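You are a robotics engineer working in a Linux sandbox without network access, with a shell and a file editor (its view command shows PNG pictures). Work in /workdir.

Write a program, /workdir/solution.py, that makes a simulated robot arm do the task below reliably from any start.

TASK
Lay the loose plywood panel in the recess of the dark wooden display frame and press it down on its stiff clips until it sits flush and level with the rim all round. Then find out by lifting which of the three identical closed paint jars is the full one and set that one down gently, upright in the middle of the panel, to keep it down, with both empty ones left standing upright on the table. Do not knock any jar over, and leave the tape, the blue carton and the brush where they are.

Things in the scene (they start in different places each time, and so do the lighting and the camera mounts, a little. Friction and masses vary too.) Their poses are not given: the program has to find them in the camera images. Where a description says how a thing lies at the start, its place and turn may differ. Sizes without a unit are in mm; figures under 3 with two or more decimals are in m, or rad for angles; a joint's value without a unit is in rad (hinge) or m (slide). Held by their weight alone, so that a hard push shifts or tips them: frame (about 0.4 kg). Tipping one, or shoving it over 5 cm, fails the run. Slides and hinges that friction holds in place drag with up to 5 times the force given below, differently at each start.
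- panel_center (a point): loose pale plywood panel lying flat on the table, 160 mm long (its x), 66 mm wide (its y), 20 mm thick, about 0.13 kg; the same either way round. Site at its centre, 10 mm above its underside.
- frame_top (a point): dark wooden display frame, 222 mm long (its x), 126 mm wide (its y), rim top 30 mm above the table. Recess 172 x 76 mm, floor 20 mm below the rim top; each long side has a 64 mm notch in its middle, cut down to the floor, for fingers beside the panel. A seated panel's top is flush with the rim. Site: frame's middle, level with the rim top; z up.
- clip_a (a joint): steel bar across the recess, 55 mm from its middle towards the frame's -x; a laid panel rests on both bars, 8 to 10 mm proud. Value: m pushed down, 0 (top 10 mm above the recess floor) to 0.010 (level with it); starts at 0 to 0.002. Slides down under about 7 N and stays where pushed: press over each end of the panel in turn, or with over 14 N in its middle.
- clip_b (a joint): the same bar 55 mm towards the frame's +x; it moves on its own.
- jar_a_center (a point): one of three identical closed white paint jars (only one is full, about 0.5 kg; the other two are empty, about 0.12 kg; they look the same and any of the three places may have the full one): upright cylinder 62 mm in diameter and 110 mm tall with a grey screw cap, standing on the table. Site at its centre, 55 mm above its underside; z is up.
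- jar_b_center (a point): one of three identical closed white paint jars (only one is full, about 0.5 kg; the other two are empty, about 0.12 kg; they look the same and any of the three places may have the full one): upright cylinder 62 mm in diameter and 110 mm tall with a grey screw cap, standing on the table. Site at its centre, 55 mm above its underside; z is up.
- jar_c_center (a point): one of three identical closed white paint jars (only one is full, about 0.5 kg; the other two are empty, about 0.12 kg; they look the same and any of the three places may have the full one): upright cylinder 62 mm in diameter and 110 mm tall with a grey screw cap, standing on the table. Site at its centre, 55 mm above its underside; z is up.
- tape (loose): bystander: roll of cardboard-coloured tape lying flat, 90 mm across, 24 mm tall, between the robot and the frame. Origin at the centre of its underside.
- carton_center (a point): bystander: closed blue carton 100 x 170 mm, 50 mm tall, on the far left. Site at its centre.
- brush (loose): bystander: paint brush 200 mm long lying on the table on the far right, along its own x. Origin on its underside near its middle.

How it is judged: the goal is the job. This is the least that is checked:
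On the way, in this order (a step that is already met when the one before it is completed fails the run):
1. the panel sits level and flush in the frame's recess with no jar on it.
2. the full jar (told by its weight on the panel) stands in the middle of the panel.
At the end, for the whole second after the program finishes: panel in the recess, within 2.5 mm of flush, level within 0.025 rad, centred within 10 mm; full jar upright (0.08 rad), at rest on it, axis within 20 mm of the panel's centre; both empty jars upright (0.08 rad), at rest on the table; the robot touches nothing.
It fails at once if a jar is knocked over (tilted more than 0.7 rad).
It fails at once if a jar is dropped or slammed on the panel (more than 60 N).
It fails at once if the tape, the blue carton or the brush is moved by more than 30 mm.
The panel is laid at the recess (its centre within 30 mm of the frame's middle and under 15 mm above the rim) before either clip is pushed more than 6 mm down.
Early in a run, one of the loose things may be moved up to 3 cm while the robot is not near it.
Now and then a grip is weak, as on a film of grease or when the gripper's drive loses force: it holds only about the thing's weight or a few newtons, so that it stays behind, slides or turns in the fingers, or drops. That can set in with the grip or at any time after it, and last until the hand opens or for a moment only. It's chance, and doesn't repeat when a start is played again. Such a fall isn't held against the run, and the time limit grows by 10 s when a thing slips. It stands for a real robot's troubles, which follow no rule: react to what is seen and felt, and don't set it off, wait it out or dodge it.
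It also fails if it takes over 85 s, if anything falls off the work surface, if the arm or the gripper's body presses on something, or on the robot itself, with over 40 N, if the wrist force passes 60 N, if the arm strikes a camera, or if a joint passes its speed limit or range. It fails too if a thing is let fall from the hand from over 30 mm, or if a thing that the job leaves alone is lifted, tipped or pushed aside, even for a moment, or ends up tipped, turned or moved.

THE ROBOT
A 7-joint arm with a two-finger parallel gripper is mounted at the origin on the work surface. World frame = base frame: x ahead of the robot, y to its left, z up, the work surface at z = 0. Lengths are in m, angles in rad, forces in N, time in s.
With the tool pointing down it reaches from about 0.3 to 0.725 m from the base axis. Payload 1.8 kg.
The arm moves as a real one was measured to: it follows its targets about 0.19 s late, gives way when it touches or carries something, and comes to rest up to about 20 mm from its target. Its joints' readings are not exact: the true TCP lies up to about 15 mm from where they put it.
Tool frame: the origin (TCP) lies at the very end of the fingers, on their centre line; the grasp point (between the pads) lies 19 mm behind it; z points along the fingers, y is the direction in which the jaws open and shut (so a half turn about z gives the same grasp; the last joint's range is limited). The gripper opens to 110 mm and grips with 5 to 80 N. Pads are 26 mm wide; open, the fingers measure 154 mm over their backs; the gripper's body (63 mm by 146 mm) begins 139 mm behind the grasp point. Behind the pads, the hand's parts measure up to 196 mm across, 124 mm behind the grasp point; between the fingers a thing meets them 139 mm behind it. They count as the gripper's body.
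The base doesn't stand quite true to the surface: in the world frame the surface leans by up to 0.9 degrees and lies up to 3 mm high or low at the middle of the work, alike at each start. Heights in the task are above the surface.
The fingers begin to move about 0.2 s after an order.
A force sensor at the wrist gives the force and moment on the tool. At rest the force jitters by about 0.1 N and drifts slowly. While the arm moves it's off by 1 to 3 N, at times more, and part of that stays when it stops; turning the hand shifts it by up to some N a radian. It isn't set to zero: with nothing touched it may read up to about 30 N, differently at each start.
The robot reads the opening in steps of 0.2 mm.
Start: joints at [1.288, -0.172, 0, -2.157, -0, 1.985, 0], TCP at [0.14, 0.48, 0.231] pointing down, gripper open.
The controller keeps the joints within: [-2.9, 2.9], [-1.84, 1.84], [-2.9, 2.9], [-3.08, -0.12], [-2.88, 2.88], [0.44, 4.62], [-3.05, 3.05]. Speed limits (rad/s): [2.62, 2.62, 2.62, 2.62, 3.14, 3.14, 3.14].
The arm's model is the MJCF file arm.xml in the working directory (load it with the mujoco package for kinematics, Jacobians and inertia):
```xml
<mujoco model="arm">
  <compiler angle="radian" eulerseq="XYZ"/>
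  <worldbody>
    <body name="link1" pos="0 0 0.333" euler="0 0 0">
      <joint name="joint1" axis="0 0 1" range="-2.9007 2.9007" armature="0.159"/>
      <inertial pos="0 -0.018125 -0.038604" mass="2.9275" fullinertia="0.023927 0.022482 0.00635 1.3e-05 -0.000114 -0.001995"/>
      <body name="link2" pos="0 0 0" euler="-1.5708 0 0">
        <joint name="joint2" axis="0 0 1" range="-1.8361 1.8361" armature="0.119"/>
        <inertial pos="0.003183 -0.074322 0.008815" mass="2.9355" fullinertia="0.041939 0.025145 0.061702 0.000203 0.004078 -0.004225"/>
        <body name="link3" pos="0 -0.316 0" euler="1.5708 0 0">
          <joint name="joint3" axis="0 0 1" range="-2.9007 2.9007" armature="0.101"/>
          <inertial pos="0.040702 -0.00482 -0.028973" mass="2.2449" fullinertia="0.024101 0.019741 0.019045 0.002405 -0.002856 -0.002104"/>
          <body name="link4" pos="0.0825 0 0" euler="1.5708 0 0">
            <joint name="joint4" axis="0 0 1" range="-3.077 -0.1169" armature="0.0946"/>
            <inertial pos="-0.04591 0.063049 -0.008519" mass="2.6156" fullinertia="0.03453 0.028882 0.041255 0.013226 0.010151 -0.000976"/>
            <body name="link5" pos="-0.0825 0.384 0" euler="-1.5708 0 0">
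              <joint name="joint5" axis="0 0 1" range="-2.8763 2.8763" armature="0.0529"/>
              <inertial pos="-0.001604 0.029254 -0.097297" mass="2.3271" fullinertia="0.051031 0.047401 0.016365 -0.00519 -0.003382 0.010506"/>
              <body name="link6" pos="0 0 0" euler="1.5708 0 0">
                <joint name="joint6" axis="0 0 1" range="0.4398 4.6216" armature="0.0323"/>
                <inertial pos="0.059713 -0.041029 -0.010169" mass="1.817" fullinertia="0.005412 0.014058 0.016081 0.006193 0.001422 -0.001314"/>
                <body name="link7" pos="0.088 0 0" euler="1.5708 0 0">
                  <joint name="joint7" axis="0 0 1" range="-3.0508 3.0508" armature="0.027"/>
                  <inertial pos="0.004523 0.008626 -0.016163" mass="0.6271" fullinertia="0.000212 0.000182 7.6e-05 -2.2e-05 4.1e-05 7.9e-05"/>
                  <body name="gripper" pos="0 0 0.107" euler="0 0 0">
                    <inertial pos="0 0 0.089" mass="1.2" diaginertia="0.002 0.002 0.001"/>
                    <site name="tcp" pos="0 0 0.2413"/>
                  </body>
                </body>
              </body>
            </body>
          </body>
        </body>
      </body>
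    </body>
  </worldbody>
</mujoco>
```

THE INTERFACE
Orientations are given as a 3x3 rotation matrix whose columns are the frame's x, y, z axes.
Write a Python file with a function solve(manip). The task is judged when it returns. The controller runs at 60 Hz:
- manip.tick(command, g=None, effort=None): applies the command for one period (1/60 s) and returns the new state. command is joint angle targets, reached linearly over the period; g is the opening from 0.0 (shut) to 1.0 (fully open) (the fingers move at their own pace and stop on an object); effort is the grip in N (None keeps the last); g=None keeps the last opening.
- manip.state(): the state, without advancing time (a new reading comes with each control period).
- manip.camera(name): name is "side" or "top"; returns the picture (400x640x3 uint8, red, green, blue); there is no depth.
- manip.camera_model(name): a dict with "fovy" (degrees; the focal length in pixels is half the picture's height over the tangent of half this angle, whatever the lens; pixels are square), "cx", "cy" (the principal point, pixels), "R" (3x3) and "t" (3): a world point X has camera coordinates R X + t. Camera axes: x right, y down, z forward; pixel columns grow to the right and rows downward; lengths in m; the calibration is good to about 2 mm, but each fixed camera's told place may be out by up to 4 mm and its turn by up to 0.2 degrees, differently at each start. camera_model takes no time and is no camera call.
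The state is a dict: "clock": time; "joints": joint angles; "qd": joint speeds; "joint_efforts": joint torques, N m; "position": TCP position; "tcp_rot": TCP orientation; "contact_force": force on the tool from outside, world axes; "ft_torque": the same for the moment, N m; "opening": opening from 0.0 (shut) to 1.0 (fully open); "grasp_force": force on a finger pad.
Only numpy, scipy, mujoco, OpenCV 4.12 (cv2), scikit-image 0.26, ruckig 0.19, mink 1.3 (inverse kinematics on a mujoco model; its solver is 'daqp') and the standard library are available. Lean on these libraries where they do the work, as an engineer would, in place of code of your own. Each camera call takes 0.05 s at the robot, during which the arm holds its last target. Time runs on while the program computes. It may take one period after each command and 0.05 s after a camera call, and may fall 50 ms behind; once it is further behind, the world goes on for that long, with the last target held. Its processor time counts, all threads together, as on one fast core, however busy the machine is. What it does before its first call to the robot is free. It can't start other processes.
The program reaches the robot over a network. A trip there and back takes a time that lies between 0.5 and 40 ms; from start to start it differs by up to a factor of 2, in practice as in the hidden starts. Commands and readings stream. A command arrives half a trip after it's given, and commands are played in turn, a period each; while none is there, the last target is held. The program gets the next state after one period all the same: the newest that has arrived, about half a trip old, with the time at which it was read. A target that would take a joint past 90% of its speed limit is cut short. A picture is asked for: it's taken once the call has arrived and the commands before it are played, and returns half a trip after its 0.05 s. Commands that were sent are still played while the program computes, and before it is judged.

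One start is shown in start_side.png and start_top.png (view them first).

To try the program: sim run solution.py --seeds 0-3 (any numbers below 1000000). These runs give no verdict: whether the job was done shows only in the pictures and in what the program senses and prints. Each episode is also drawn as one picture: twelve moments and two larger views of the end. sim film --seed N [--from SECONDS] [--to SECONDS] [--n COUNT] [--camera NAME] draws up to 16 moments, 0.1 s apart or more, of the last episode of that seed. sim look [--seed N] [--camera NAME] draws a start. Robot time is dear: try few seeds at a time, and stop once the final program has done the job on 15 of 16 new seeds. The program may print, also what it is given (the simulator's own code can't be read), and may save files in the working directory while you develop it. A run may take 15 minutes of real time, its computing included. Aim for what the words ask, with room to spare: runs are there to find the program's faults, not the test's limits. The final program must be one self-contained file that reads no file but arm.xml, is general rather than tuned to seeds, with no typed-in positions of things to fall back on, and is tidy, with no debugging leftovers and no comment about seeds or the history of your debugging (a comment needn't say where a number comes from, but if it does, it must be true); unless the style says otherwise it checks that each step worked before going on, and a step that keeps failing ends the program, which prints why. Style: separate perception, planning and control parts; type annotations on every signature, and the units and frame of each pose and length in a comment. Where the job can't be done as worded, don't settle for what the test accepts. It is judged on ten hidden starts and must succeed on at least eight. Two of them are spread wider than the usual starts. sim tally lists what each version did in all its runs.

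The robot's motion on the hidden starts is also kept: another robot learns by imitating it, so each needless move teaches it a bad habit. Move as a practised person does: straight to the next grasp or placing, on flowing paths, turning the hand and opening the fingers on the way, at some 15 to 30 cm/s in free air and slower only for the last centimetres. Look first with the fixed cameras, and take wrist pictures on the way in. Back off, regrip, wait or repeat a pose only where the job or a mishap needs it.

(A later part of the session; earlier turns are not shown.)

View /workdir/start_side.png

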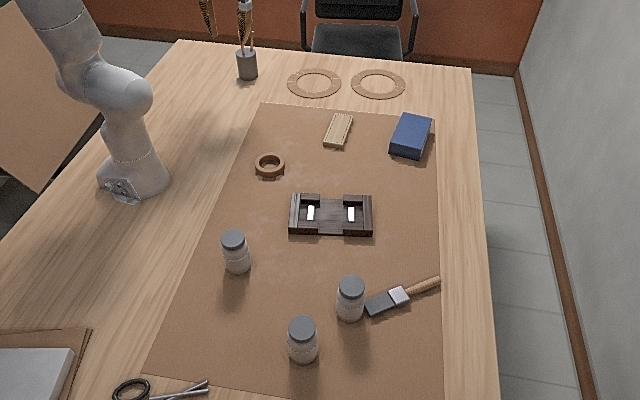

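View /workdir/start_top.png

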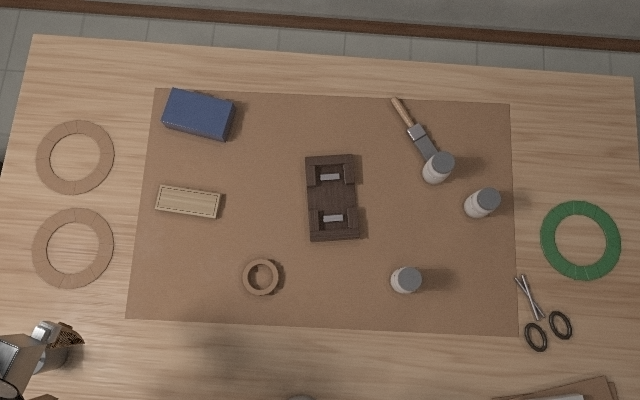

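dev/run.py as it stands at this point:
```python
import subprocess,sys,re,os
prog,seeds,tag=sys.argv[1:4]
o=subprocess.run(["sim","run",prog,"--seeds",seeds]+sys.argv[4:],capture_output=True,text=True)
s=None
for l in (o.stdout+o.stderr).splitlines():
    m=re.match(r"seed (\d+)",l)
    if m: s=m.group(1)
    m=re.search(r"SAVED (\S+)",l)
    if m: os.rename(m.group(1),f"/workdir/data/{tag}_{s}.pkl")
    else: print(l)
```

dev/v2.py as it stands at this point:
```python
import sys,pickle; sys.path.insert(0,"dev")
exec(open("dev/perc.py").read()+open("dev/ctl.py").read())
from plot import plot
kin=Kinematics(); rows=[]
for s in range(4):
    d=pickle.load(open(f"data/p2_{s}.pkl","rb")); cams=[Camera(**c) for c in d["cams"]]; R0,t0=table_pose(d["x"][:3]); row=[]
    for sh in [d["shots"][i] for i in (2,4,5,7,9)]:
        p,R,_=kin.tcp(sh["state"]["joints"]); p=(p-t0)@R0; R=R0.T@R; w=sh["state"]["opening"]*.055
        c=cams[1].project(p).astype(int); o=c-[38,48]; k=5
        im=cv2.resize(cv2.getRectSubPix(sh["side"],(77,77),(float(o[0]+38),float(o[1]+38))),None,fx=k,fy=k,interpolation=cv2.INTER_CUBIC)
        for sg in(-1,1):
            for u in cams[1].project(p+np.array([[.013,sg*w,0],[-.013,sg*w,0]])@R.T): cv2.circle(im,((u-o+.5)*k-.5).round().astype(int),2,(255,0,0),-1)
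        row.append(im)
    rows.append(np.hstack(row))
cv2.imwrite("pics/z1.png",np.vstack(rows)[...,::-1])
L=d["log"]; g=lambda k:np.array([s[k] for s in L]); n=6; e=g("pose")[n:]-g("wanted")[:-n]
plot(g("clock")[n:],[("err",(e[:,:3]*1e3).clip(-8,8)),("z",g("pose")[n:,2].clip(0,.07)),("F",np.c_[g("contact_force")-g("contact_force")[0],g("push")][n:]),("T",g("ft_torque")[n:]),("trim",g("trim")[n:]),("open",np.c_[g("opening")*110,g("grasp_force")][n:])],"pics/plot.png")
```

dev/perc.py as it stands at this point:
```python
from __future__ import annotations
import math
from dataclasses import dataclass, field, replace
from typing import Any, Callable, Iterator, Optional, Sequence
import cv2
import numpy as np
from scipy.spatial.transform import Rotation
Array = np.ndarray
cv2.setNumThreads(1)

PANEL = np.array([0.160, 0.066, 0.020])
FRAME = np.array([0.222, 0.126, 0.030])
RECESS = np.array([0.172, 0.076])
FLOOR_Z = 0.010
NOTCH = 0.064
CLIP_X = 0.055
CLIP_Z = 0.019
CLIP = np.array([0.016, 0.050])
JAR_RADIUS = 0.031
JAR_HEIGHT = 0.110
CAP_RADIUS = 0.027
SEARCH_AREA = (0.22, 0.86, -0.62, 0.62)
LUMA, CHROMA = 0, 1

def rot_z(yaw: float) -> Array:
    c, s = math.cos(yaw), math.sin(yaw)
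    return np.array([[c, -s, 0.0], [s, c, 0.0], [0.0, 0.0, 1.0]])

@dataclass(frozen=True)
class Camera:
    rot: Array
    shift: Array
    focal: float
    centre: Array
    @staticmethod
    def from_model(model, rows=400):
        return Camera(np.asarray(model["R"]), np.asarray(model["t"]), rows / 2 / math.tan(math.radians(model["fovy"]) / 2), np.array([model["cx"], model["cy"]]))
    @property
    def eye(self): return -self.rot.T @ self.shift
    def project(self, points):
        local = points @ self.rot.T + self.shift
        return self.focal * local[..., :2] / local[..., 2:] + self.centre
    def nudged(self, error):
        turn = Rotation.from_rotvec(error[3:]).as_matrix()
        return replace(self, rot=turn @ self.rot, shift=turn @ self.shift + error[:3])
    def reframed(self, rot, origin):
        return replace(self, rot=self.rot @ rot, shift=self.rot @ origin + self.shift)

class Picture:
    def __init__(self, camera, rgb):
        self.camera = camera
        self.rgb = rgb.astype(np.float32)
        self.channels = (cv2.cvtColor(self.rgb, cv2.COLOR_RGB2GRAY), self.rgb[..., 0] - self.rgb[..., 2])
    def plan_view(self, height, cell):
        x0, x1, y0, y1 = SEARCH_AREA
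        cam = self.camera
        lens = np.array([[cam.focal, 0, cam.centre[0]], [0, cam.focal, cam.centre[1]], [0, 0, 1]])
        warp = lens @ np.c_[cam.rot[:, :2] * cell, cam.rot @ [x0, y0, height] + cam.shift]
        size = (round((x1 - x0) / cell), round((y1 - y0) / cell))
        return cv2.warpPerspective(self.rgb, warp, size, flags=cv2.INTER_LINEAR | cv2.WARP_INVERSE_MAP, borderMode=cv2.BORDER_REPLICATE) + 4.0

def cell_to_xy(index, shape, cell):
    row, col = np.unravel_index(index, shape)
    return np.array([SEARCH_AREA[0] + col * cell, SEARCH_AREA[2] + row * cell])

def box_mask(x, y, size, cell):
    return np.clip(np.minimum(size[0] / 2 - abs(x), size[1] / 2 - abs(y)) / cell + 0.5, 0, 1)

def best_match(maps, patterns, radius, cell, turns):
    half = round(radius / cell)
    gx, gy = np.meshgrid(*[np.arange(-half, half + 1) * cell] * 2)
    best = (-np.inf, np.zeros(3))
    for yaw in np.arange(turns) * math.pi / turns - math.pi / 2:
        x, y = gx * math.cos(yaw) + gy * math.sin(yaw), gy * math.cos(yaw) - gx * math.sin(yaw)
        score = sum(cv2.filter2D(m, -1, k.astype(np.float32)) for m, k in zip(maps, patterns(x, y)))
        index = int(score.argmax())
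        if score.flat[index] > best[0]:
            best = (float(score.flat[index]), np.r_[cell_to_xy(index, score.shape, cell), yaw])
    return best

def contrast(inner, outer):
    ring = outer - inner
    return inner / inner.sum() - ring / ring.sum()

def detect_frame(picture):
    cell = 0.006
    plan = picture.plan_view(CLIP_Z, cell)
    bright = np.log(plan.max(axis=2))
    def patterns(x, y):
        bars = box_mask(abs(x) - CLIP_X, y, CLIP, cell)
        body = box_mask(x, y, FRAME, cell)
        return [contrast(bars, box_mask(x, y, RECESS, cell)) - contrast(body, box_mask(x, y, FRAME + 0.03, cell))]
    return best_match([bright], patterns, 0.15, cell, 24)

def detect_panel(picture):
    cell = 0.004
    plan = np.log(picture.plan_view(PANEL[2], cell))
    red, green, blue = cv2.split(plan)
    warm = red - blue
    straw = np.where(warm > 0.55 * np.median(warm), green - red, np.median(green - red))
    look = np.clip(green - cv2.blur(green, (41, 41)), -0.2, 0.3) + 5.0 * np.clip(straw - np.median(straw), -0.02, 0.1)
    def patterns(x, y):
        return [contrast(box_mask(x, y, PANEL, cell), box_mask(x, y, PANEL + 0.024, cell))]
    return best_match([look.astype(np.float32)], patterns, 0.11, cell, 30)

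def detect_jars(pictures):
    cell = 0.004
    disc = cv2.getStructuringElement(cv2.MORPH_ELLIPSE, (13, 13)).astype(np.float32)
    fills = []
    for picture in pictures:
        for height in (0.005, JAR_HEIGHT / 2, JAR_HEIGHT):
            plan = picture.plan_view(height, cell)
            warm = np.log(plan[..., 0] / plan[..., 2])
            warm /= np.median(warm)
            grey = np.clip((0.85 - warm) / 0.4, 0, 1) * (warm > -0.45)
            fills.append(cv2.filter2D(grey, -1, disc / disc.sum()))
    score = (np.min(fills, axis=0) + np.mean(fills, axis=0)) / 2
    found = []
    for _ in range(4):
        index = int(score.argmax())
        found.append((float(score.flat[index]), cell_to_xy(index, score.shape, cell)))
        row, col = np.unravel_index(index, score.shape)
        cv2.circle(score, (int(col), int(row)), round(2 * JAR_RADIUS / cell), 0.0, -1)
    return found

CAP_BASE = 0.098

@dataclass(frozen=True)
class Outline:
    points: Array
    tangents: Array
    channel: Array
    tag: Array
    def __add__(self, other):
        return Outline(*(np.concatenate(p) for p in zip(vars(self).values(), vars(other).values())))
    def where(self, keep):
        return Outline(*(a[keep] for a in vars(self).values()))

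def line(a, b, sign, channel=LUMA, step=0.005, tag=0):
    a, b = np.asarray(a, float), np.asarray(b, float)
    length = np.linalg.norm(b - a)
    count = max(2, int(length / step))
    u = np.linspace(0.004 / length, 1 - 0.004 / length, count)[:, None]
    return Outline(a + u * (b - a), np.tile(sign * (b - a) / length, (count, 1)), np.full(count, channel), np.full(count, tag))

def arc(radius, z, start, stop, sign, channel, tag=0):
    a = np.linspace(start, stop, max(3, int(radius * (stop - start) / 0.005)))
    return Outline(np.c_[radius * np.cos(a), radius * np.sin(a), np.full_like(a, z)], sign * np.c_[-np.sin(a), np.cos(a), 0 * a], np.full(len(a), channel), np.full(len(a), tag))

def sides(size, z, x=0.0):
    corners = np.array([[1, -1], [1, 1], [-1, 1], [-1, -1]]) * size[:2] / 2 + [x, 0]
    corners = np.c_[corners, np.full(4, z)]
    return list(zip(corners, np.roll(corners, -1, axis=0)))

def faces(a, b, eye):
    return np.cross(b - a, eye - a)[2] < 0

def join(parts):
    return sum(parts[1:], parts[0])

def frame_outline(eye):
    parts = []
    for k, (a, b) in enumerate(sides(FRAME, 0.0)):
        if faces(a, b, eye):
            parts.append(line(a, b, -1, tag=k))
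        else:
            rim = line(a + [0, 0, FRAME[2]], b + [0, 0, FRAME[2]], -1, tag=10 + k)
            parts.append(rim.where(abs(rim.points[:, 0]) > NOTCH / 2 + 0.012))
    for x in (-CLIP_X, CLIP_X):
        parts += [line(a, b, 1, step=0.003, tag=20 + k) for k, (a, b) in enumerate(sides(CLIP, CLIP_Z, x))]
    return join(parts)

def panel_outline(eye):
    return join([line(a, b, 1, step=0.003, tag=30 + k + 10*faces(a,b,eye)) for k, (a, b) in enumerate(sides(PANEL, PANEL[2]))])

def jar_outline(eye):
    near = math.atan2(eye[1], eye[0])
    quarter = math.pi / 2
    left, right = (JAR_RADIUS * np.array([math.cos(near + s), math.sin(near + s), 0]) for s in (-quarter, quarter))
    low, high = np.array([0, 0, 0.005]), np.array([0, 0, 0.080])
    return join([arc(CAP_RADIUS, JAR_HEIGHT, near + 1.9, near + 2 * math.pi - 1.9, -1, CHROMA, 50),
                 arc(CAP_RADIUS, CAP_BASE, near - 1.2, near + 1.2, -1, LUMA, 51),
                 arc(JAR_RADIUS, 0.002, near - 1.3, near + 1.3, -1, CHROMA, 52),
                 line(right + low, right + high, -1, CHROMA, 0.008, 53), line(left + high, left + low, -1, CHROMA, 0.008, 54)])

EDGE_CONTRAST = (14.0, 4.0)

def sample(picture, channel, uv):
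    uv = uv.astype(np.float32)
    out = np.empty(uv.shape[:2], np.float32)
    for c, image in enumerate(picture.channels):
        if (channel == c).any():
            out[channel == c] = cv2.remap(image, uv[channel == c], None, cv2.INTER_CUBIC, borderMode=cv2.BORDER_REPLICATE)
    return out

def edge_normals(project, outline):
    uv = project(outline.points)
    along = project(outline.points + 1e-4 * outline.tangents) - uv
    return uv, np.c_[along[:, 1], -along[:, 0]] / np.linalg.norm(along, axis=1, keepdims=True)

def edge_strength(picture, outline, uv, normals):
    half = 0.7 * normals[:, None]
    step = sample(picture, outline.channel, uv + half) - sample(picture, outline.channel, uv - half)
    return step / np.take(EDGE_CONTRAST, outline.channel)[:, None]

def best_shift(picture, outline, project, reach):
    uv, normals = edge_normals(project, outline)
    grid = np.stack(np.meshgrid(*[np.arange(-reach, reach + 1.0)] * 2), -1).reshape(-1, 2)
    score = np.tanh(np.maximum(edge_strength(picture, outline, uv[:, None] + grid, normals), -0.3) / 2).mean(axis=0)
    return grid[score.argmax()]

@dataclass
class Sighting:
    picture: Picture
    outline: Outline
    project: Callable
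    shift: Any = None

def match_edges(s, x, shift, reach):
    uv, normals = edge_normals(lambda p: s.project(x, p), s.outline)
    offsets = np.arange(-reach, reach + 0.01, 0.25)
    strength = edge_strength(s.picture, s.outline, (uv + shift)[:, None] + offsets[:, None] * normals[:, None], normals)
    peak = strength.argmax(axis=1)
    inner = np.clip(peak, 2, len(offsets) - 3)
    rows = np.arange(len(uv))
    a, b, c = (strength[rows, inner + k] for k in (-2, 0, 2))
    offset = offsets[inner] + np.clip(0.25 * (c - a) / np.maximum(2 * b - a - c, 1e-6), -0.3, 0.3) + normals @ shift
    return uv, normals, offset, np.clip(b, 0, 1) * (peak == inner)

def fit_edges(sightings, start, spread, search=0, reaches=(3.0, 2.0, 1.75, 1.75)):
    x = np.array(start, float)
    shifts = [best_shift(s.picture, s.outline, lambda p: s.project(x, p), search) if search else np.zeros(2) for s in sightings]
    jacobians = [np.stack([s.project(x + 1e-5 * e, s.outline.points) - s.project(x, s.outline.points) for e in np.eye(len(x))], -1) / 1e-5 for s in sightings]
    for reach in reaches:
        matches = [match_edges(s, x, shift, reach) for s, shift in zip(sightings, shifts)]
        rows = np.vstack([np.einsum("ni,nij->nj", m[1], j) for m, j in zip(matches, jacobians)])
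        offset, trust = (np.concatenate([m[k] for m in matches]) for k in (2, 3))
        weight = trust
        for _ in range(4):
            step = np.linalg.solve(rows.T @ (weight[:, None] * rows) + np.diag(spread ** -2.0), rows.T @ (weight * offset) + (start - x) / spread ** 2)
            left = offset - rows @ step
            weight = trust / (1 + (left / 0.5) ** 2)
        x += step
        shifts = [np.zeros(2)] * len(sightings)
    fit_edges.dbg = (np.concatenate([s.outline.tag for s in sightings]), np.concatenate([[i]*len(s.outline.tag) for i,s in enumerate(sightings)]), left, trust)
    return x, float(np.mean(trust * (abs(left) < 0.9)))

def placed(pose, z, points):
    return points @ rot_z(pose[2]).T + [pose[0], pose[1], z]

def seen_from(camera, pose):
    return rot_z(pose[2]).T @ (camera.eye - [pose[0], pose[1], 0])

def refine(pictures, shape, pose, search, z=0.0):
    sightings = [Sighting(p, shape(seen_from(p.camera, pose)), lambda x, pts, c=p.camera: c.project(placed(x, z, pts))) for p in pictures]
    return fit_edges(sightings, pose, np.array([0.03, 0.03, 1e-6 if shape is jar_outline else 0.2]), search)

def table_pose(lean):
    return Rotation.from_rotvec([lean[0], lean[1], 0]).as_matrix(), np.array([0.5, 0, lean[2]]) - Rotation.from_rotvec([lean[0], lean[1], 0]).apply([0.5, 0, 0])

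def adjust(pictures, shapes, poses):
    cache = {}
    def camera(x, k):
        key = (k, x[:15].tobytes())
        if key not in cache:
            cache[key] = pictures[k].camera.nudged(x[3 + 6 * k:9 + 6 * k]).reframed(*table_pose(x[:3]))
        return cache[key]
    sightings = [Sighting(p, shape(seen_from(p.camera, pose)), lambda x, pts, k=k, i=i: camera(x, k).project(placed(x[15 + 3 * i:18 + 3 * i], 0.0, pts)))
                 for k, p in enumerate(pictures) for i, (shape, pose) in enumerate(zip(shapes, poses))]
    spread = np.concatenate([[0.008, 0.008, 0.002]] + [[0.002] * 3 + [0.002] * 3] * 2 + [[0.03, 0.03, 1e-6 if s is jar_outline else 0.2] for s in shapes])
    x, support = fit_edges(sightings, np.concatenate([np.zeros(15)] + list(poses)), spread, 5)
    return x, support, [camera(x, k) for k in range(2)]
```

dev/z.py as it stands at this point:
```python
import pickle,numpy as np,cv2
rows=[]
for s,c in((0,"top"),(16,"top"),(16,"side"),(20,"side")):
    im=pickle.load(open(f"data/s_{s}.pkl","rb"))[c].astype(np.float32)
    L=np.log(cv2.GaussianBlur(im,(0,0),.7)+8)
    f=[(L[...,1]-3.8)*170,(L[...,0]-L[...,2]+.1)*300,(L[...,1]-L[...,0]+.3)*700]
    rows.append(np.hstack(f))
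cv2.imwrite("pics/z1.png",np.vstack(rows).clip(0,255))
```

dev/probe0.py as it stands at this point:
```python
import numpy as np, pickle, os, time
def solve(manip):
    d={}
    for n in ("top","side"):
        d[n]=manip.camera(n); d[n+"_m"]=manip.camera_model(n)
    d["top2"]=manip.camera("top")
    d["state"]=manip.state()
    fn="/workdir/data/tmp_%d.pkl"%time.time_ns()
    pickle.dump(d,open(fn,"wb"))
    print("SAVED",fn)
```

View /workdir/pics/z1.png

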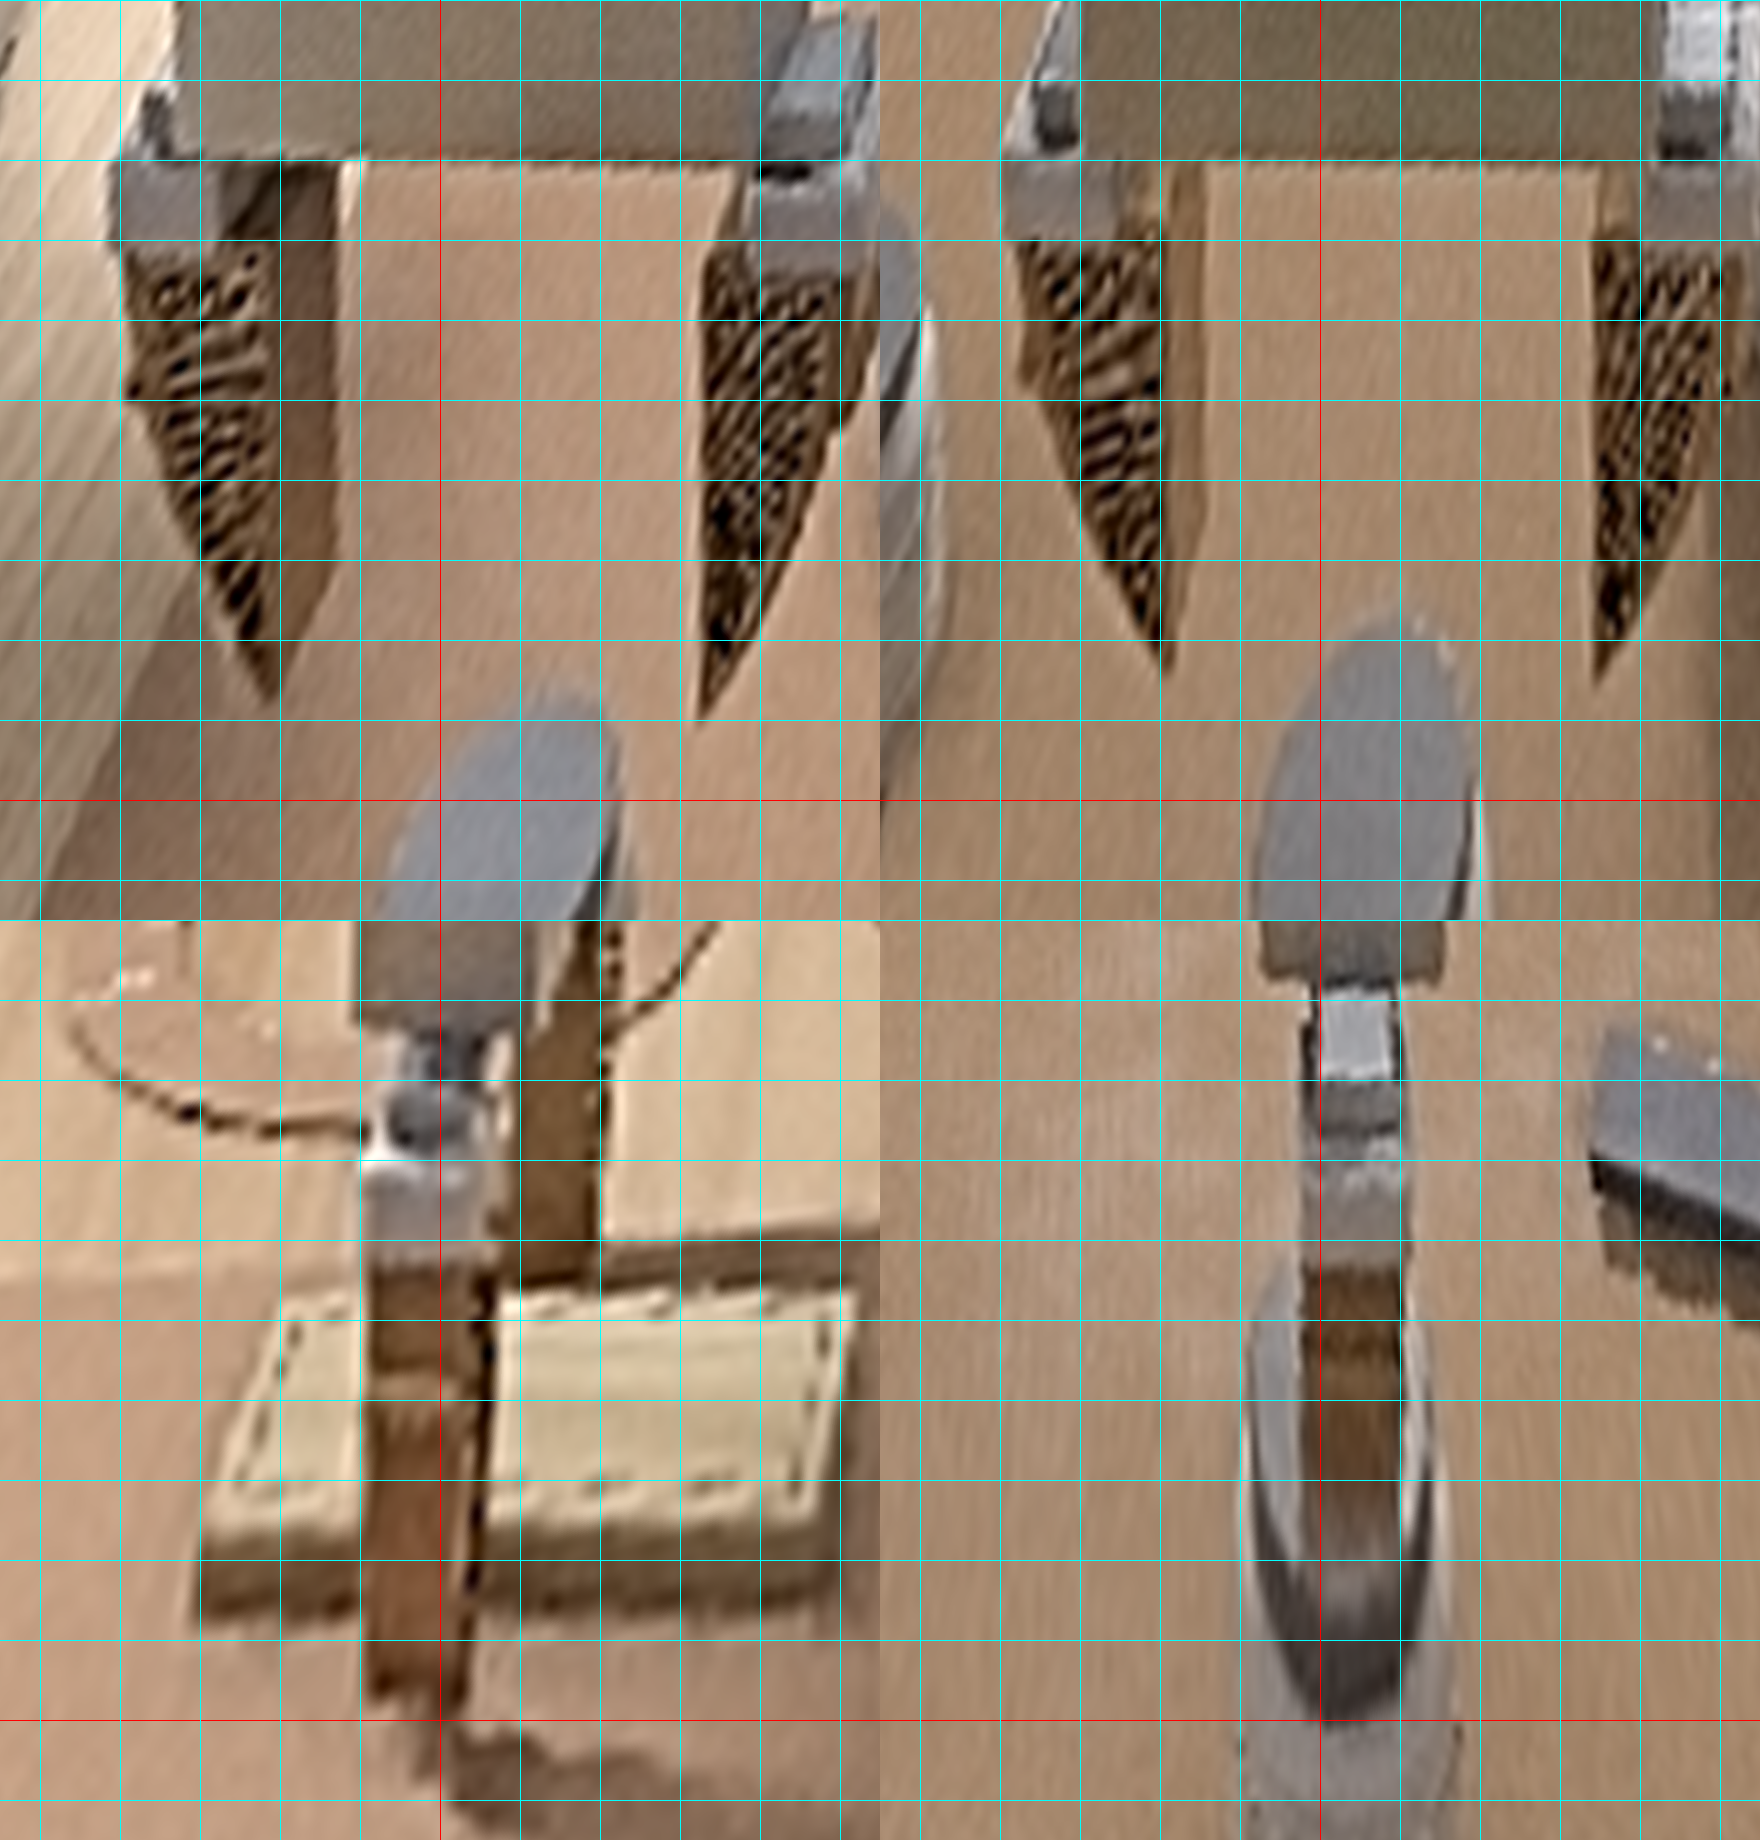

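```bash
cd /workdir; python - <<'E'
s=open("dev/perc.py").read()
s=s.replace("self.rgb[..., 0] - self.rgb[..., 2])","self.rgb[..., 0] - self.rgb[..., 2], np.ascontiguousarray(self.rgb[..., 2]))").replace("LUMA, CHROMA = 0, 1","LUMA, CHROMA, BLUE = 0, 1, 2").replace("(14.0, 4.0)","(14.0, 4.0, 16.0)")
s+='''
FINGER = np.array([[0.0, 0.009, 0.001], [0.025, 0.0115, 0.013], [0.050, 0.013, 0.023], [0.105, 0.013, 0.038]])
def inside(points, hull, margin):
    return np.array([cv2.pointPolygonTest(hull, (float(u), float(v)), True) > -margin for u, v in points])
def hand_solids(gap):
    fingers = [np.array([[sx * w, side * (gap / 2 + out * t), -h] for h, w, t in FINGER for sx in (-1, 1) for out in (0, 1)]) for side in (-1, 1)]
    body = np.array([[sx * 0.032, sy * 0.075, -h] for sx in (-1, 1) for sy in (-1, 1) for h in (0.158, 0.26)])
    holders = [np.array([[sx * 0.016, side * (gap / 2 + t), -h] for sx in (-1, 1) for t in (0.012, 0.043) for h in (0.108, 0.158)]) for side in (-1, 1)]
    return fingers + holders + [body]
def finger_outline(project, gap):
    solids = hand_solids(gap)
    flat = [project(s).astype(np.float32) for s in solids]
    parts = []
    for k in range(2):
        ring = cv2.convexHull(flat[k], returnPoints=False, clockwise=True).ravel()
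        for a, b in zip(solids[k][ring], solids[k][np.roll(ring, -1)]):
            if max(a[2], b[2]) < -0.1: continue
            part = line(a, b, -1, BLUE, 0.004, tag=int(100*k + (abs(a[1]+b[1])/2>gap/2+.002)*10 + -(a[2]+b[2])/2*100))
            parts.append(part)
            for other in flat[:k] + flat[k + 1:]:
                parts[-1] = parts[-1].where(~inside(project(parts[-1].points), cv2.convexHull(other), 1.0)) if len(parts[-1].points) else parts[-1]
    return join(parts)
'''
open("dev/perc.py","w").write(s)
E
cat > dev/v4.py <<'E'
import sys,pickle; sys.path.insert(0,"dev")
exec(open("dev/perc.py").read()+open("dev/ctl.py").read())
np.set_printoptions(precision=1,suppress=True,linewidth=200)
kin=Kinematics(); rows=[]; res=collections.defaultdict(list)
for s in range(4):
    d=pickle.load(open(f"data/p2_{s}.pkl","rb")); cams=[Camera(**c) for c in d["cams"]]; R0,t0=table_pose(d["x"][:3]); row=[]
    dz=-[l for l in d["shots"] if l["name"]=="at panel"][0]["pose"][2]+.003
    for n,sh in enumerate(d["shots"]):
        p,R,_=kin.tcp(sh["state"]["joints"]); p=(p-t0)@R0+[0,0,dz]; R=R0.T@R; gap=sh["state"]["opening"]*.11
        pic=Picture(cams[1],sh["side"]); pr=lambda x,pts:cams[1].project(pts@R.T+p+x)
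        ol=finger_outline(lambda pts:pr(0,pts),gap)
        x,sup=fit_edges([Sighting(pic,ol,pr)],np.zeros(3),np.array([.02,.02,1e-5]),8)
        print(s,sh["name"],p*100,(x+[0,0,dz])*1e3,"%.2f"%sup,len(ol.tag))
        tag,_,left,trust=fit_edges.dbg
        for t in np.unique(tag%100):
            m=(tag%100==t)&(trust>.5)
            if m.sum()>1 and sup>.5: res[t].append(np.median(left[m]))
        if n in(1,4,7,8,9,10):
            c=cams[1].project(p).astype(int); o=c-[40,62]; k=4
            im=cv2.resize(cv2.getRectSubPix(sh["side"],(81,81),(float(o[0]+40),float(o[1]+40))),None,fx=k,fy=k,interpolation=cv2.INTER_CUBIC)
            for u in pr(x,ol.points): cv2.circle(im,((u-o+.5)*k-.5).round().astype(int),1,(0,255,255),-1)
            row.append(im)
    rows.append(np.hstack(row))
cv2.imwrite("pics/z1.png",np.vstack(rows)[...,::-1])
for t in sorted(res): print(t,len(res[t]),"%.2f %.2f"%(np.mean(res[t]),np.std(res[t])))
E
python dev/v4.py
```

View /workdir/pics/z1.png

```text
0 start [14.1 47.7 22.2] [-11.2  10.3  -7.7] 0.65 113
0 over panel [47.6 42.2  3.7] [-6.7 -3.5 -7.7] 0.86 111
0 at panel [47.7 42.3  0.3] [-7.  -3.5 -7.7] 0.87 111
0 gripped [47.7 42.3  0.3] [-6.8 -4.5 -7.7] 0.76 111
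0 hover [66.7 -4.3  4.8] [-4.2  3.1 -7.7] 0.82 74
0 laid [66.8 -4.3  3.6] [-4.5  1.8 -7.7] 0.67 74
0 released [66.7 -4.3  9.8] [-3.5  5.  -7.7] 0.83 41
0 pressed [61.8 -2.4  3.9] [-3.3  4.5 -7.7] 0.83 42
0 jar [ 53.5 -44.7  14.2] [ 3.5  6.9 -7.7] 0.73 51
0 jar [ 66.5 -21.5  14.2] [ 0.4  5.9 -7.7] 0.48 114
0 jar [ 34.1 -25.6  14.2] [ 1.5  5.2 -7.7] 0.75 52
1 start [14.1 47.7 22.4] [-8.9  0.1 -6.1] 0.73 113
1 over panel [46.3 39.   3.8] [-9.  -7.9 -6.1] 0.83 77
1 at panel [46.3 39.1  0.3] [-11.1   1.6  -6.1] 0.86 77
1 gripped [46.3 39.1  0.3] [ -8.2 -13.   -6.1] 0.77 66
1 hover [50.2  6.6  4.8] [-8.6 14.9 -6.1] 0.64 57
1 laid [50.3  6.6  3.3] [-9.4 11.8 -6.1] 0.74 55
1 released [50.3  6.6  9.3] [-7.6  6.3 -6.1] 0.88 24
1 pressed [45.5  4.7  4. ] [-6.7 -1.1 -6.1] 1.00 10
1 jar [65.8 -7.6 14.3] [-5.7  9.4 -6.1] 0.81 52
1 jar [ 39.8 -26.4  14.4] [-0.6  8.8 -6.1] 0.87 102
1 jar [ 47.5 -11.9  14.3] [-4.5 11.5 -6.1] 0.77 95
2 start [14.2 47.7 22.5] [-8.5  4.2 -6.1] 0.60 113
2 over panel [50.9 24.6  3.8] [-6.2  4.9 -6.1] 0.92 60
2 at panel [51.  24.7  0.3] [-6.1 -0.  -6.1] 0.72 58
2 gripped [50.9 24.7  0.3] [-6.2 10.9 -6.1] 0.69 56
2 hover [59.8  8.8  4.7] [-3.6  3.4 -6.1] 0.73 74
2 laid [59.9  8.8  3.4] [-3.3  2.8 -6.1] 0.81 74
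2 released [59.9  8.7  9.5] [-2.8  3.3 -6.1] 0.95 42
2 pressed [54.7  9.8  3.9] [-2.   2.  -6.1] 0.88 42
2 jar [ 68.1 -21.7  14.4] [ 1.5 12.4 -6.1] 0.88 43
2 jar [ 56.3 -36.6  14.4] [ 5.3  9.9 -6.1] 0.84 102
2 jar [ 37.  -30.6  14.4] [ 4.5  8.  -6.1] 0.79 44
3 start [14.1 47.6 22.2] [ -7.4  -4.6 -10.2] 0.77 113
3 over panel [56.6 27.2  3.4] [ -8.2  -1.1 -10.2] 0.87 110
3 at panel [56.6 27.3  0.3] [ -8.2  -0.4 -10.2] 0.77 110
3 gripped [56.7 27.2  0.3] [ -8.5  -0.7 -10.2] 0.78 110
3 hover [50.7  3.2  4.8] [ -8.7  10.1 -10.2] 0.78 55
3 laid [50.8  3.1  3. ] [ -4.9  -4.6 -10.2] 0.76 54
3 released [50.8  3.1  9.1] [ -4.   -3.1 -10.2] 1.00 19
3 pressed [45.5  2.8  2.3] [ -5.    1.1 -10.2] 0.95 22
3 jar [ 51.6 -29.5  14. ] [ -0.5   8.6 -10.2] 0.64 50
3 jar [ 65.5 -16.4  14. ] [ -4.3   1.9 -10.2] 0.66 114
3 jar [ 57.3 -40.4  14. ] [  2.    9.1 -10.2] 0.73 66
0 34 -0.39 0.53
1 31 0.28 0.55
3 33 -0.20 0.40
7 29 -0.27 0.29
11 39 0.04 0.43
12 3 0.39 0.26
13 43 -0.05 0.22
15 10 0.29 0.40
17 42 0.07 0.25
```

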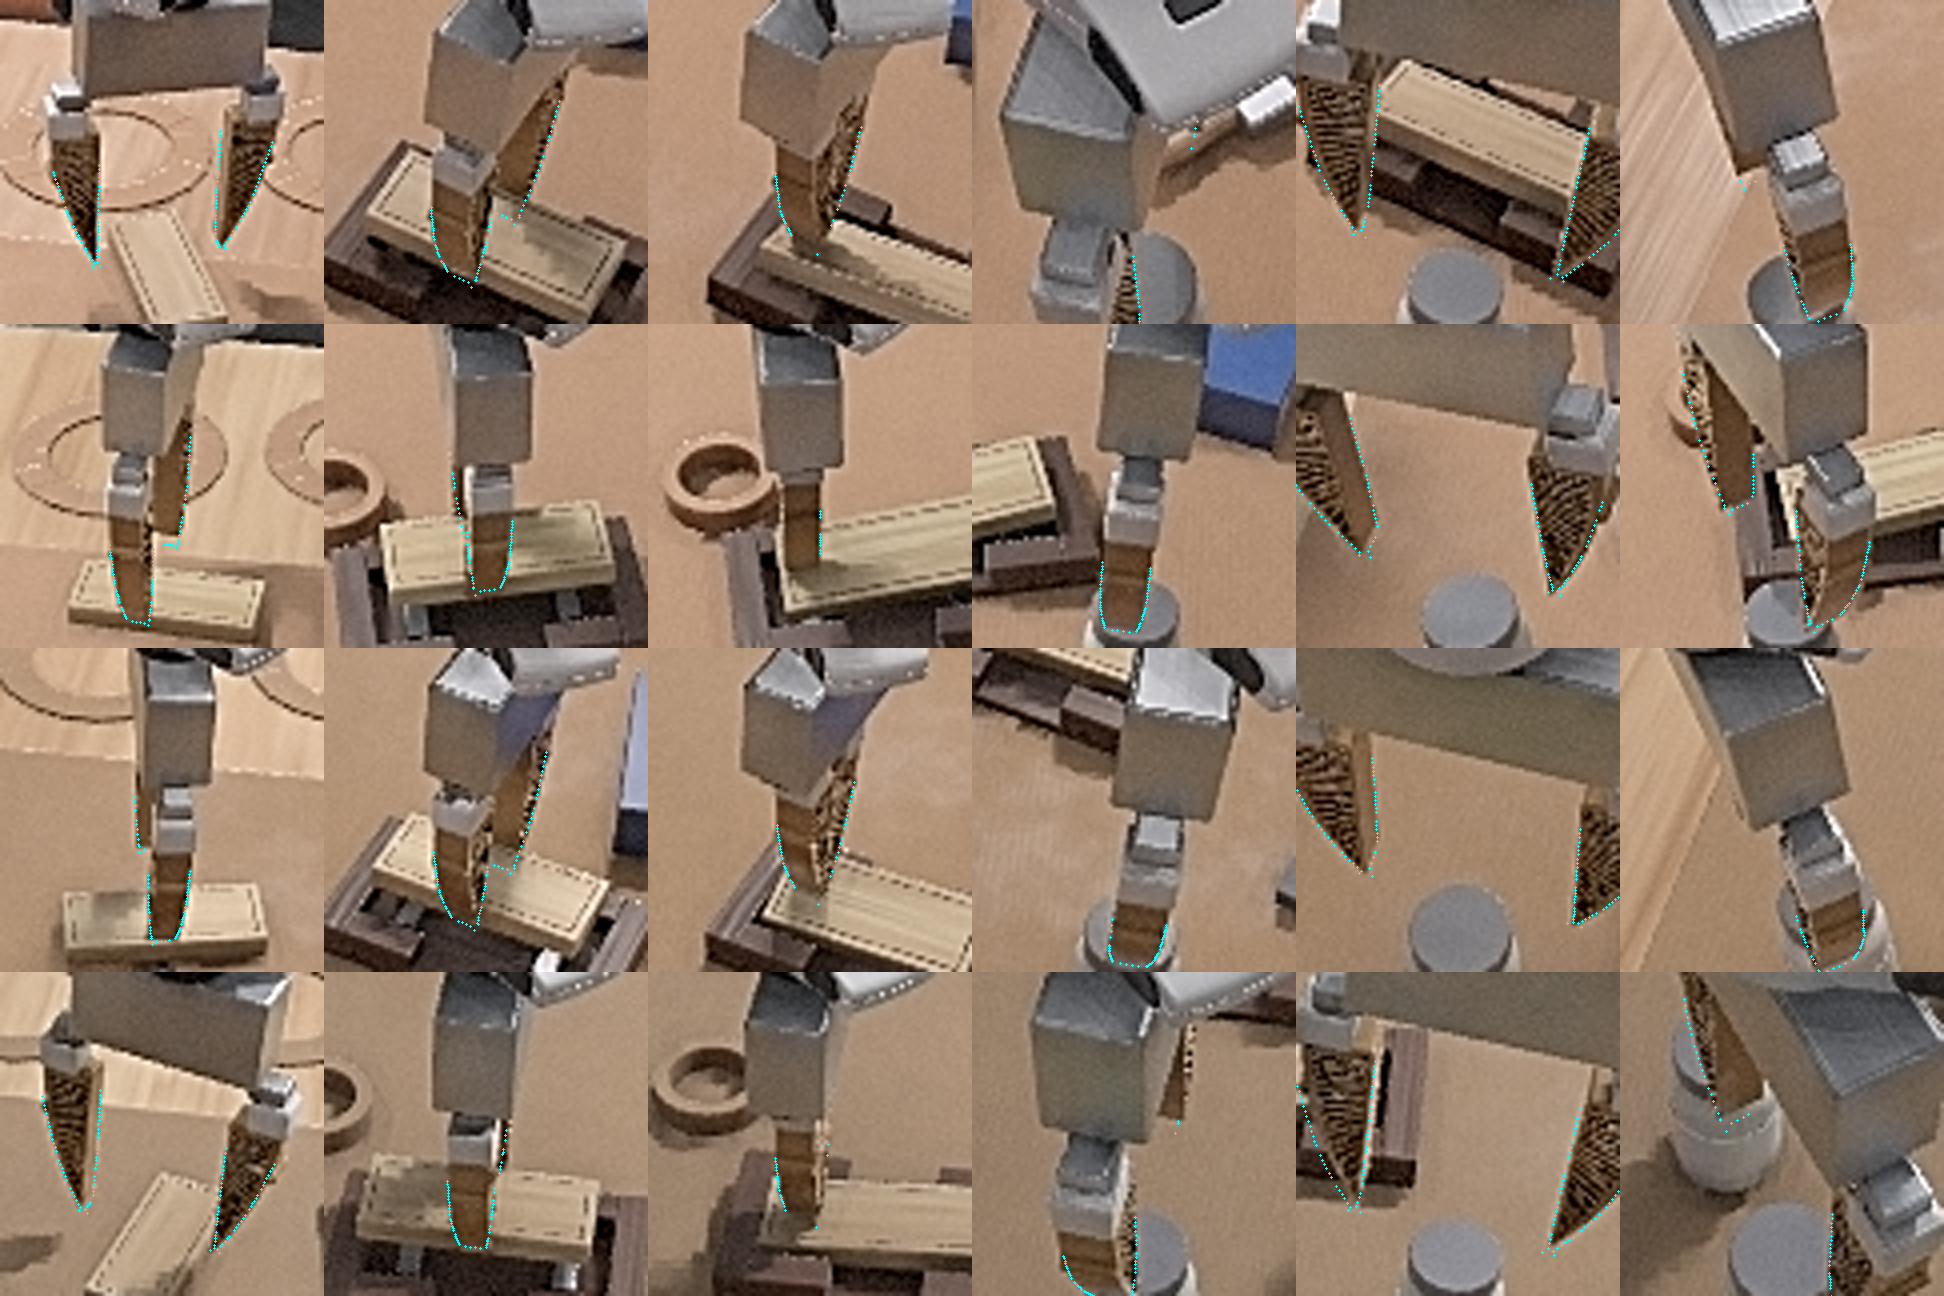

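```bash
cd /workdir; cat > solution.py <<'E'
"""Seat a plywood panel in its frame and weigh it down with the full one of three paint jars.

Parts: perception (outline models fitted to the pictures), planning (strokes, grasps, routes),
control (servo model, hand calibration, guarded moves) and the job that strings them together.

Units are m, rad, N and s. Unless a comment says otherwise, poses are in the TABLE frame: the
robot's base frame, tilted and raised a little so that z = 0 is the work surface.
  body pose: (x, y, z, yaw, pitch, roll) of the middle of a thing's underside
  hand pose: (x, y, z, yaw) of the TCP, fingers pointing down; the jaws shut across the yaw
"""
from __future__ import annotations

import copy
import itertools
import math
from collections import deque
from dataclasses import dataclass, replace
from functools import partial
from typing import Any, Callable, Optional, Sequence

import cv2
import mink
import mujoco
import numpy as np
import ruckig
from scipy.spatial.transform import Rotation

Array = np.ndarray
cv2.setNumThreads(1)

# Sizes in m, along each thing's own axes; heights are above its underside.
PANEL = np.array([0.160, 0.066, 0.020])
FRAME = np.array([0.222, 0.126, 0.030])
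RECESS = np.array([0.172, 0.076])
NOTCH = 0.064
CLIP = np.array([0.016, 0.050])
CLIP_X = 0.055
CLIP_Z = 0.019
JAR_RADIUS = 0.031
JAR_HEIGHT = 0.110
CAP_RADIUS = 0.027
CAP_Z = 0.098
MAX_GAP = 0.110
# Finger cross-sections in m: height above the tip, half width, thickness.
FINGER = np.array([[0.001, 0.009, 0.001], [0.025, 0.0115, 0.013],
                   [0.050, 0.013, 0.023], [0.105, 0.013, 0.038]])
HOLDER = np.array([0.108, 0.016, 0.043])  # the same for the lower end of a finger's metal holder


class Mishap(Exception):
    """A step did not work; it may be tried again."""


class Failure(Exception):
    """The job cannot be finished."""


def rot_z(yaw: float) -> Array:
    c, s = math.cos(yaw), math.sin(yaw)
    return np.array([[c, -s, 0.0], [s, c, 0.0], [0.0, 0.0, 1.0]])


def wrap(angle: float, period: float) -> float:
    return (angle + period / 2) % period - period / 2


def body_rotation(pose: Array) -> Array:
    return Rotation.from_euler("ZYX", pose[3:]).as_matrix()


def placed(pose: Array, points: Array) -> Array:
    """Points given in a body's own frame, in the table frame."""
    return points @ body_rotation(pose).T + pose[:3]


# ======================================================================================
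# Perception
# ======================================================================================

SEARCH_AREA = (0.22, 0.86, -0.62, 0.62)  # x and y limits of the table within reach, m
LUMA, WARMTH, BLUE = range(3)  # picture channels in which edges are sought
EDGE_CONTRAST = np.array([14.0, 4.0, 16.0])  # grey levels that make a clear edge in each
# How far a fit may move a body pose (standard deviations, m and rad); 0 holds that coordinate.
SLIDES = np.array([0.03, 0.03, 0, 0, 0, 0])
SLIDES_AND_TURNS = np.array([0.03, 0.03, 0, 0.2, 0, 0])
SWINGS_IN_HAND = np.array([0.03, 0.03, 0, 0.2, 0.1, 0])
RISES = np.array([0.003, 0.002, 0.03, 0, 0, 0])
TUMBLES = np.array([0.03, 0.03, 0.03, 0.2, 0.2, 0.2])
# The surface in the base frame: turn about x and y (rad) and height at x = 0.5 m (m).
TABLE_LEAN = np.array([0.0033, -0.0103, -0.002])


@dataclass(frozen=True)
class Camera:
    """Pinhole camera: a point X has camera coordinates rot X + shift (m)."""

    rot: Array
    shift: Array
    focal: float  # pixels
    centre: Array  # pixels

    @staticmethod
    def from_model(model: dict[str, Any], rows: int) -> Camera:
        focal = rows / 2 / math.tan(math.radians(model["fovy"]) / 2)
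        return Camera(np.asarray(model["R"]), np.asarray(model["t"]), focal,
                      np.array([model["cx"], model["cy"]]))

    @property
    def eye(self) -> Array:
        return -self.rot.T @ self.shift

    def project(self, points: Array) -> Array:
        local = points @ self.rot.T + self.shift
        return self.focal * local[..., :2] / local[..., 2:] + self.centre

    def nudged(self, error: Array) -> Camera:
        """The camera moved (m) and turned (rad) a little along its own axes."""
        turn = Rotation.from_rotvec(error[3:]).as_matrix()
        return replace(self, rot=turn @ self.rot, shift=turn @ self.shift + error[:3])

    def reframed(self, rot: Array, origin: Array) -> Camera:
        """The camera for points given in the frame with these axes and this origin."""
        return replace(self, rot=self.rot @ rot, shift=self.rot @ origin + self.shift)

    def for_body(self, pose: Array) -> Camera:
        return self.reframed(body_rotation(pose), pose[:3])


class Picture:
    """A camera picture, with a mask of the pixels that nothing known hides."""

    def __init__(self, camera: Camera, rgb: Array) -> None:
        self.camera = camera
        self.rgb = rgb.astype(np.float32)
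        red, _, blue = cv2.split(self.rgb)
        self.channels = (cv2.cvtColor(self.rgb, cv2.COLOR_RGB2GRAY), red - blue, blue)
        self.clear = np.ones(rgb.shape[:2], np.uint8)

    def without(self, solids: Sequence[Array]) -> Picture:
        """The picture with convex solids (corner points, m) masked out."""
        masked = copy.copy(self)
        masked.clear = self.clear.copy()
        for solid in solids:
            hull = cv2.convexHull(self.camera.project(solid).round().astype(np.int32))
            cv2.fillConvexPoly(masked.clear, hull, 0)
            cv2.polylines(masked.clear, [hull], True, 0, 2)
        return masked

    def is_clear(self, pixels: Array) -> Array:
        return cv2.remap(self.clear, pixels.astype(np.float32), None, cv2.INTER_NEAREST)

    def plan_view(self, height: float, cell: float) -> Array:
        """Log colours on the plane z = height, on a grid over SEARCH_AREA (cell in m)."""
        x0, x1, y0, y1 = SEARCH_AREA
        cam = self.camera
        lens = np.array([[cam.focal, 0, cam.centre[0]], [0, cam.focal, cam.centre[1]], [0, 0, 1]])
        warp = lens @ np.c_[cam.rot[:, :2] * cell, cam.rot @ [x0, y0, height] + cam.shift]
        size = (round((x1 - x0) / cell), round((y1 - y0) / cell))
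        plan = cv2.warpPerspective(self.rgb, warp, size, borderMode=cv2.BORDER_REPLICATE,
                                   flags=cv2.INTER_LINEAR | cv2.WARP_INVERSE_MAP)
        return np.log(plan + 4.0)


# ---- Coarse search over the whole table


def peak_pose(score: Array, cell: float, yaw: float = 0.0) -> Array:
    """Body pose on the table at the highest cell of a plan-view score."""
    row, col = np.unravel_index(score.argmax(), score.shape)
    return np.array([SEARCH_AREA[0] + col * cell, SEARCH_AREA[2] + row * cell, 0, yaw, 0, 0])


def box_contrast(x: Array, y: Array, size: Array, border: float, cell: float) -> Array:
    """Filter kernel: the mean inside a box less the mean over a border around it (m)."""
    depth = np.minimum(size[0] / 2 - abs(x), size[1] / 2 - abs(y))
    inner = np.clip(depth / cell + 0.5, 0, 1)
    ring = np.clip((depth + border) / cell + 0.5, 0, 1) - inner
    return inner / inner.sum() - ring / ring.sum()


def match_pattern(plan: Array, pattern: Callable[[Array, Array], Array], radius: float,
                  cell: float) -> Array:
    """Body pose at which a pattern that is the same either way round fits a plan view best."""
    half = round(radius / cell)
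    gx, gy = np.meshgrid(*[np.arange(-half, half + 1) * cell] * 2)
    matches = []
    for yaw in np.linspace(-math.pi / 2, math.pi / 2, 30, endpoint=False):
        c, s = math.cos(yaw), math.sin(yaw)
        score = cv2.filter2D(plan, -1, pattern(gx * c + gy * s, gy * c - gx * s).astype(np.float32))
        matches.append((score.max(), peak_pose(score, cell, yaw)))
    return max(matches, key=lambda match: match[0])[1]


def detect_frame(top: Picture) -> Array:
    """The frame is a dark box that holds two bright bars."""
    cell = 0.006

    def pattern(x: Array, y: Array) -> Array:
        return (box_contrast(abs(x) - CLIP_X, y, CLIP, 0.012, cell)
                - box_contrast(x, y, FRAME, 0.015, cell))

    return match_pattern(top.plan_view(CLIP_Z, cell).max(axis=2), pattern, 0.15, cell)


def detect_panel(top: Picture) -> Array:
    """The panel is a box both paler and yellower than what lies around it."""
    cell = 0.004
    red, green, blue = cv2.split(top.plan_view(PANEL[2], cell))
    wooden = red - blue > 0.55 * np.median(red - blue)
    yellow = np.clip(green - red - np.median(green - red), -0.02, 0.1)
    pale = np.clip(green - cv2.blur(green, (41, 41)), -0.2, 0.3)
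    plan = np.where(wooden, pale + 5.0 * yellow, np.minimum(pale, 0)).astype(np.float32)
    return match_pattern(plan, partial(box_contrast, size=PANEL, border=0.012, cell=cell), 0.11, cell)


def detect_jars(pictures: Sequence[Picture], count: int) -> list[Array]:
    """Likely jar poses: places that look grey from foot to cap in every picture."""
    cell = 0.004
    disc = cv2.getStructuringElement(cv2.MORPH_ELLIPSE, (13, 13)).astype(np.float32)
    fills = []
    for picture, height in itertools.product(pictures, (0.005, JAR_HEIGHT / 2, JAR_HEIGHT)):
        red, _, blue = cv2.split(picture.plan_view(height, cell))
        warmth = (red - blue) / np.median(red - blue)
        grey = np.clip((0.85 - warmth) / 0.4, 0, 1) * (warmth > -0.45)
        fills.append(cv2.filter2D(grey, -1, disc / disc.sum()))
    score = np.min(fills, axis=0) + np.mean(fills, axis=0)
    poses = []
    for _ in range(count):
        poses.append(peak_pose(score, cell))
        cv2.circle(score, cv2.minMaxLoc(score)[3], round(2 * JAR_RADIUS / cell), 0.0, -1)
    return poses


# ---- Outline models


@dataclass(frozen=True)
class Outline:
    """Edge samples in a body's own frame (m). Walking along a tangent as the camera sees it,
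    the sample's channel is higher on the left."""

    points: Array
    tangents: Array
    channels: Array

    @staticmethod
    def join(parts: Sequence[Outline]) -> Outline:
        return Outline(*map(np.concatenate, zip(*(vars(part).values() for part in parts))))

    def where(self, keep: Array) -> Outline:
        return Outline(self.points[keep], self.tangents[keep], self.channels[keep])


Shape = Callable[[Camera], Outline]  # what a camera, given in the body's own frame, sees of it


def line(start: Array, end: Array, channel: int, step: float) -> Outline:
    length = float(np.linalg.norm(end - start))
    count = max(2, int(length / step))
    tangent = (end - start) / length
    along = np.linspace(0.004, length - 0.004, count)[:, None]
    return Outline(start + along * tangent, np.tile(tangent, (count, 1)), np.full(count, channel))


def arc(radius: float, z: float, middle: float, half_angle: float, channel: int) -> Outline:
    """Part of a level circle about the z axis, with the channel higher outside."""
    angle = middle + np.linspace(-half_angle, half_angle, int(2 * half_angle * radius / 0.004))
    cos, sin, one = np.cos(angle), np.sin(angle), np.ones(len(angle), int)
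    return Outline(np.c_[radius * cos, radius * sin, z * one], np.c_[sin, -cos, 0 * one], channel * one)


def box_sides(size: Array, x: float, z: float) -> list[tuple[Array, Array]]:
    """Sides of a level rectangle centred on (x, 0, z), anticlockwise from above."""
    signs = np.array([[1, -1, 0], [1, 1, 0], [-1, 1, 0], [-1, -1, 0]])
    corners = signs * [size[0] / 2, size[1] / 2, 0] + [x, 0, z]
    return list(zip(corners, np.roll(corners, -1, axis=0)))


def panel_shape(_: Camera) -> Outline:
    return Outline.join([line(a, b, LUMA, 0.004) for a, b in box_sides(PANEL, 0.0, PANEL[2])])


def frame_shape(camera: Camera) -> Outline:
    """The frame's silhouette and its two clips."""
    parts = [line(a, b, LUMA, 0.003) for x in (-CLIP_X, CLIP_X) for a, b in box_sides(CLIP, x, CLIP_Z)]
    up = np.array([0, 0, FRAME[2]])
    for a, b in box_sides(FRAME, 0.0, 0.0):
        if np.cross(b - a, camera.eye - a)[2] < 0:
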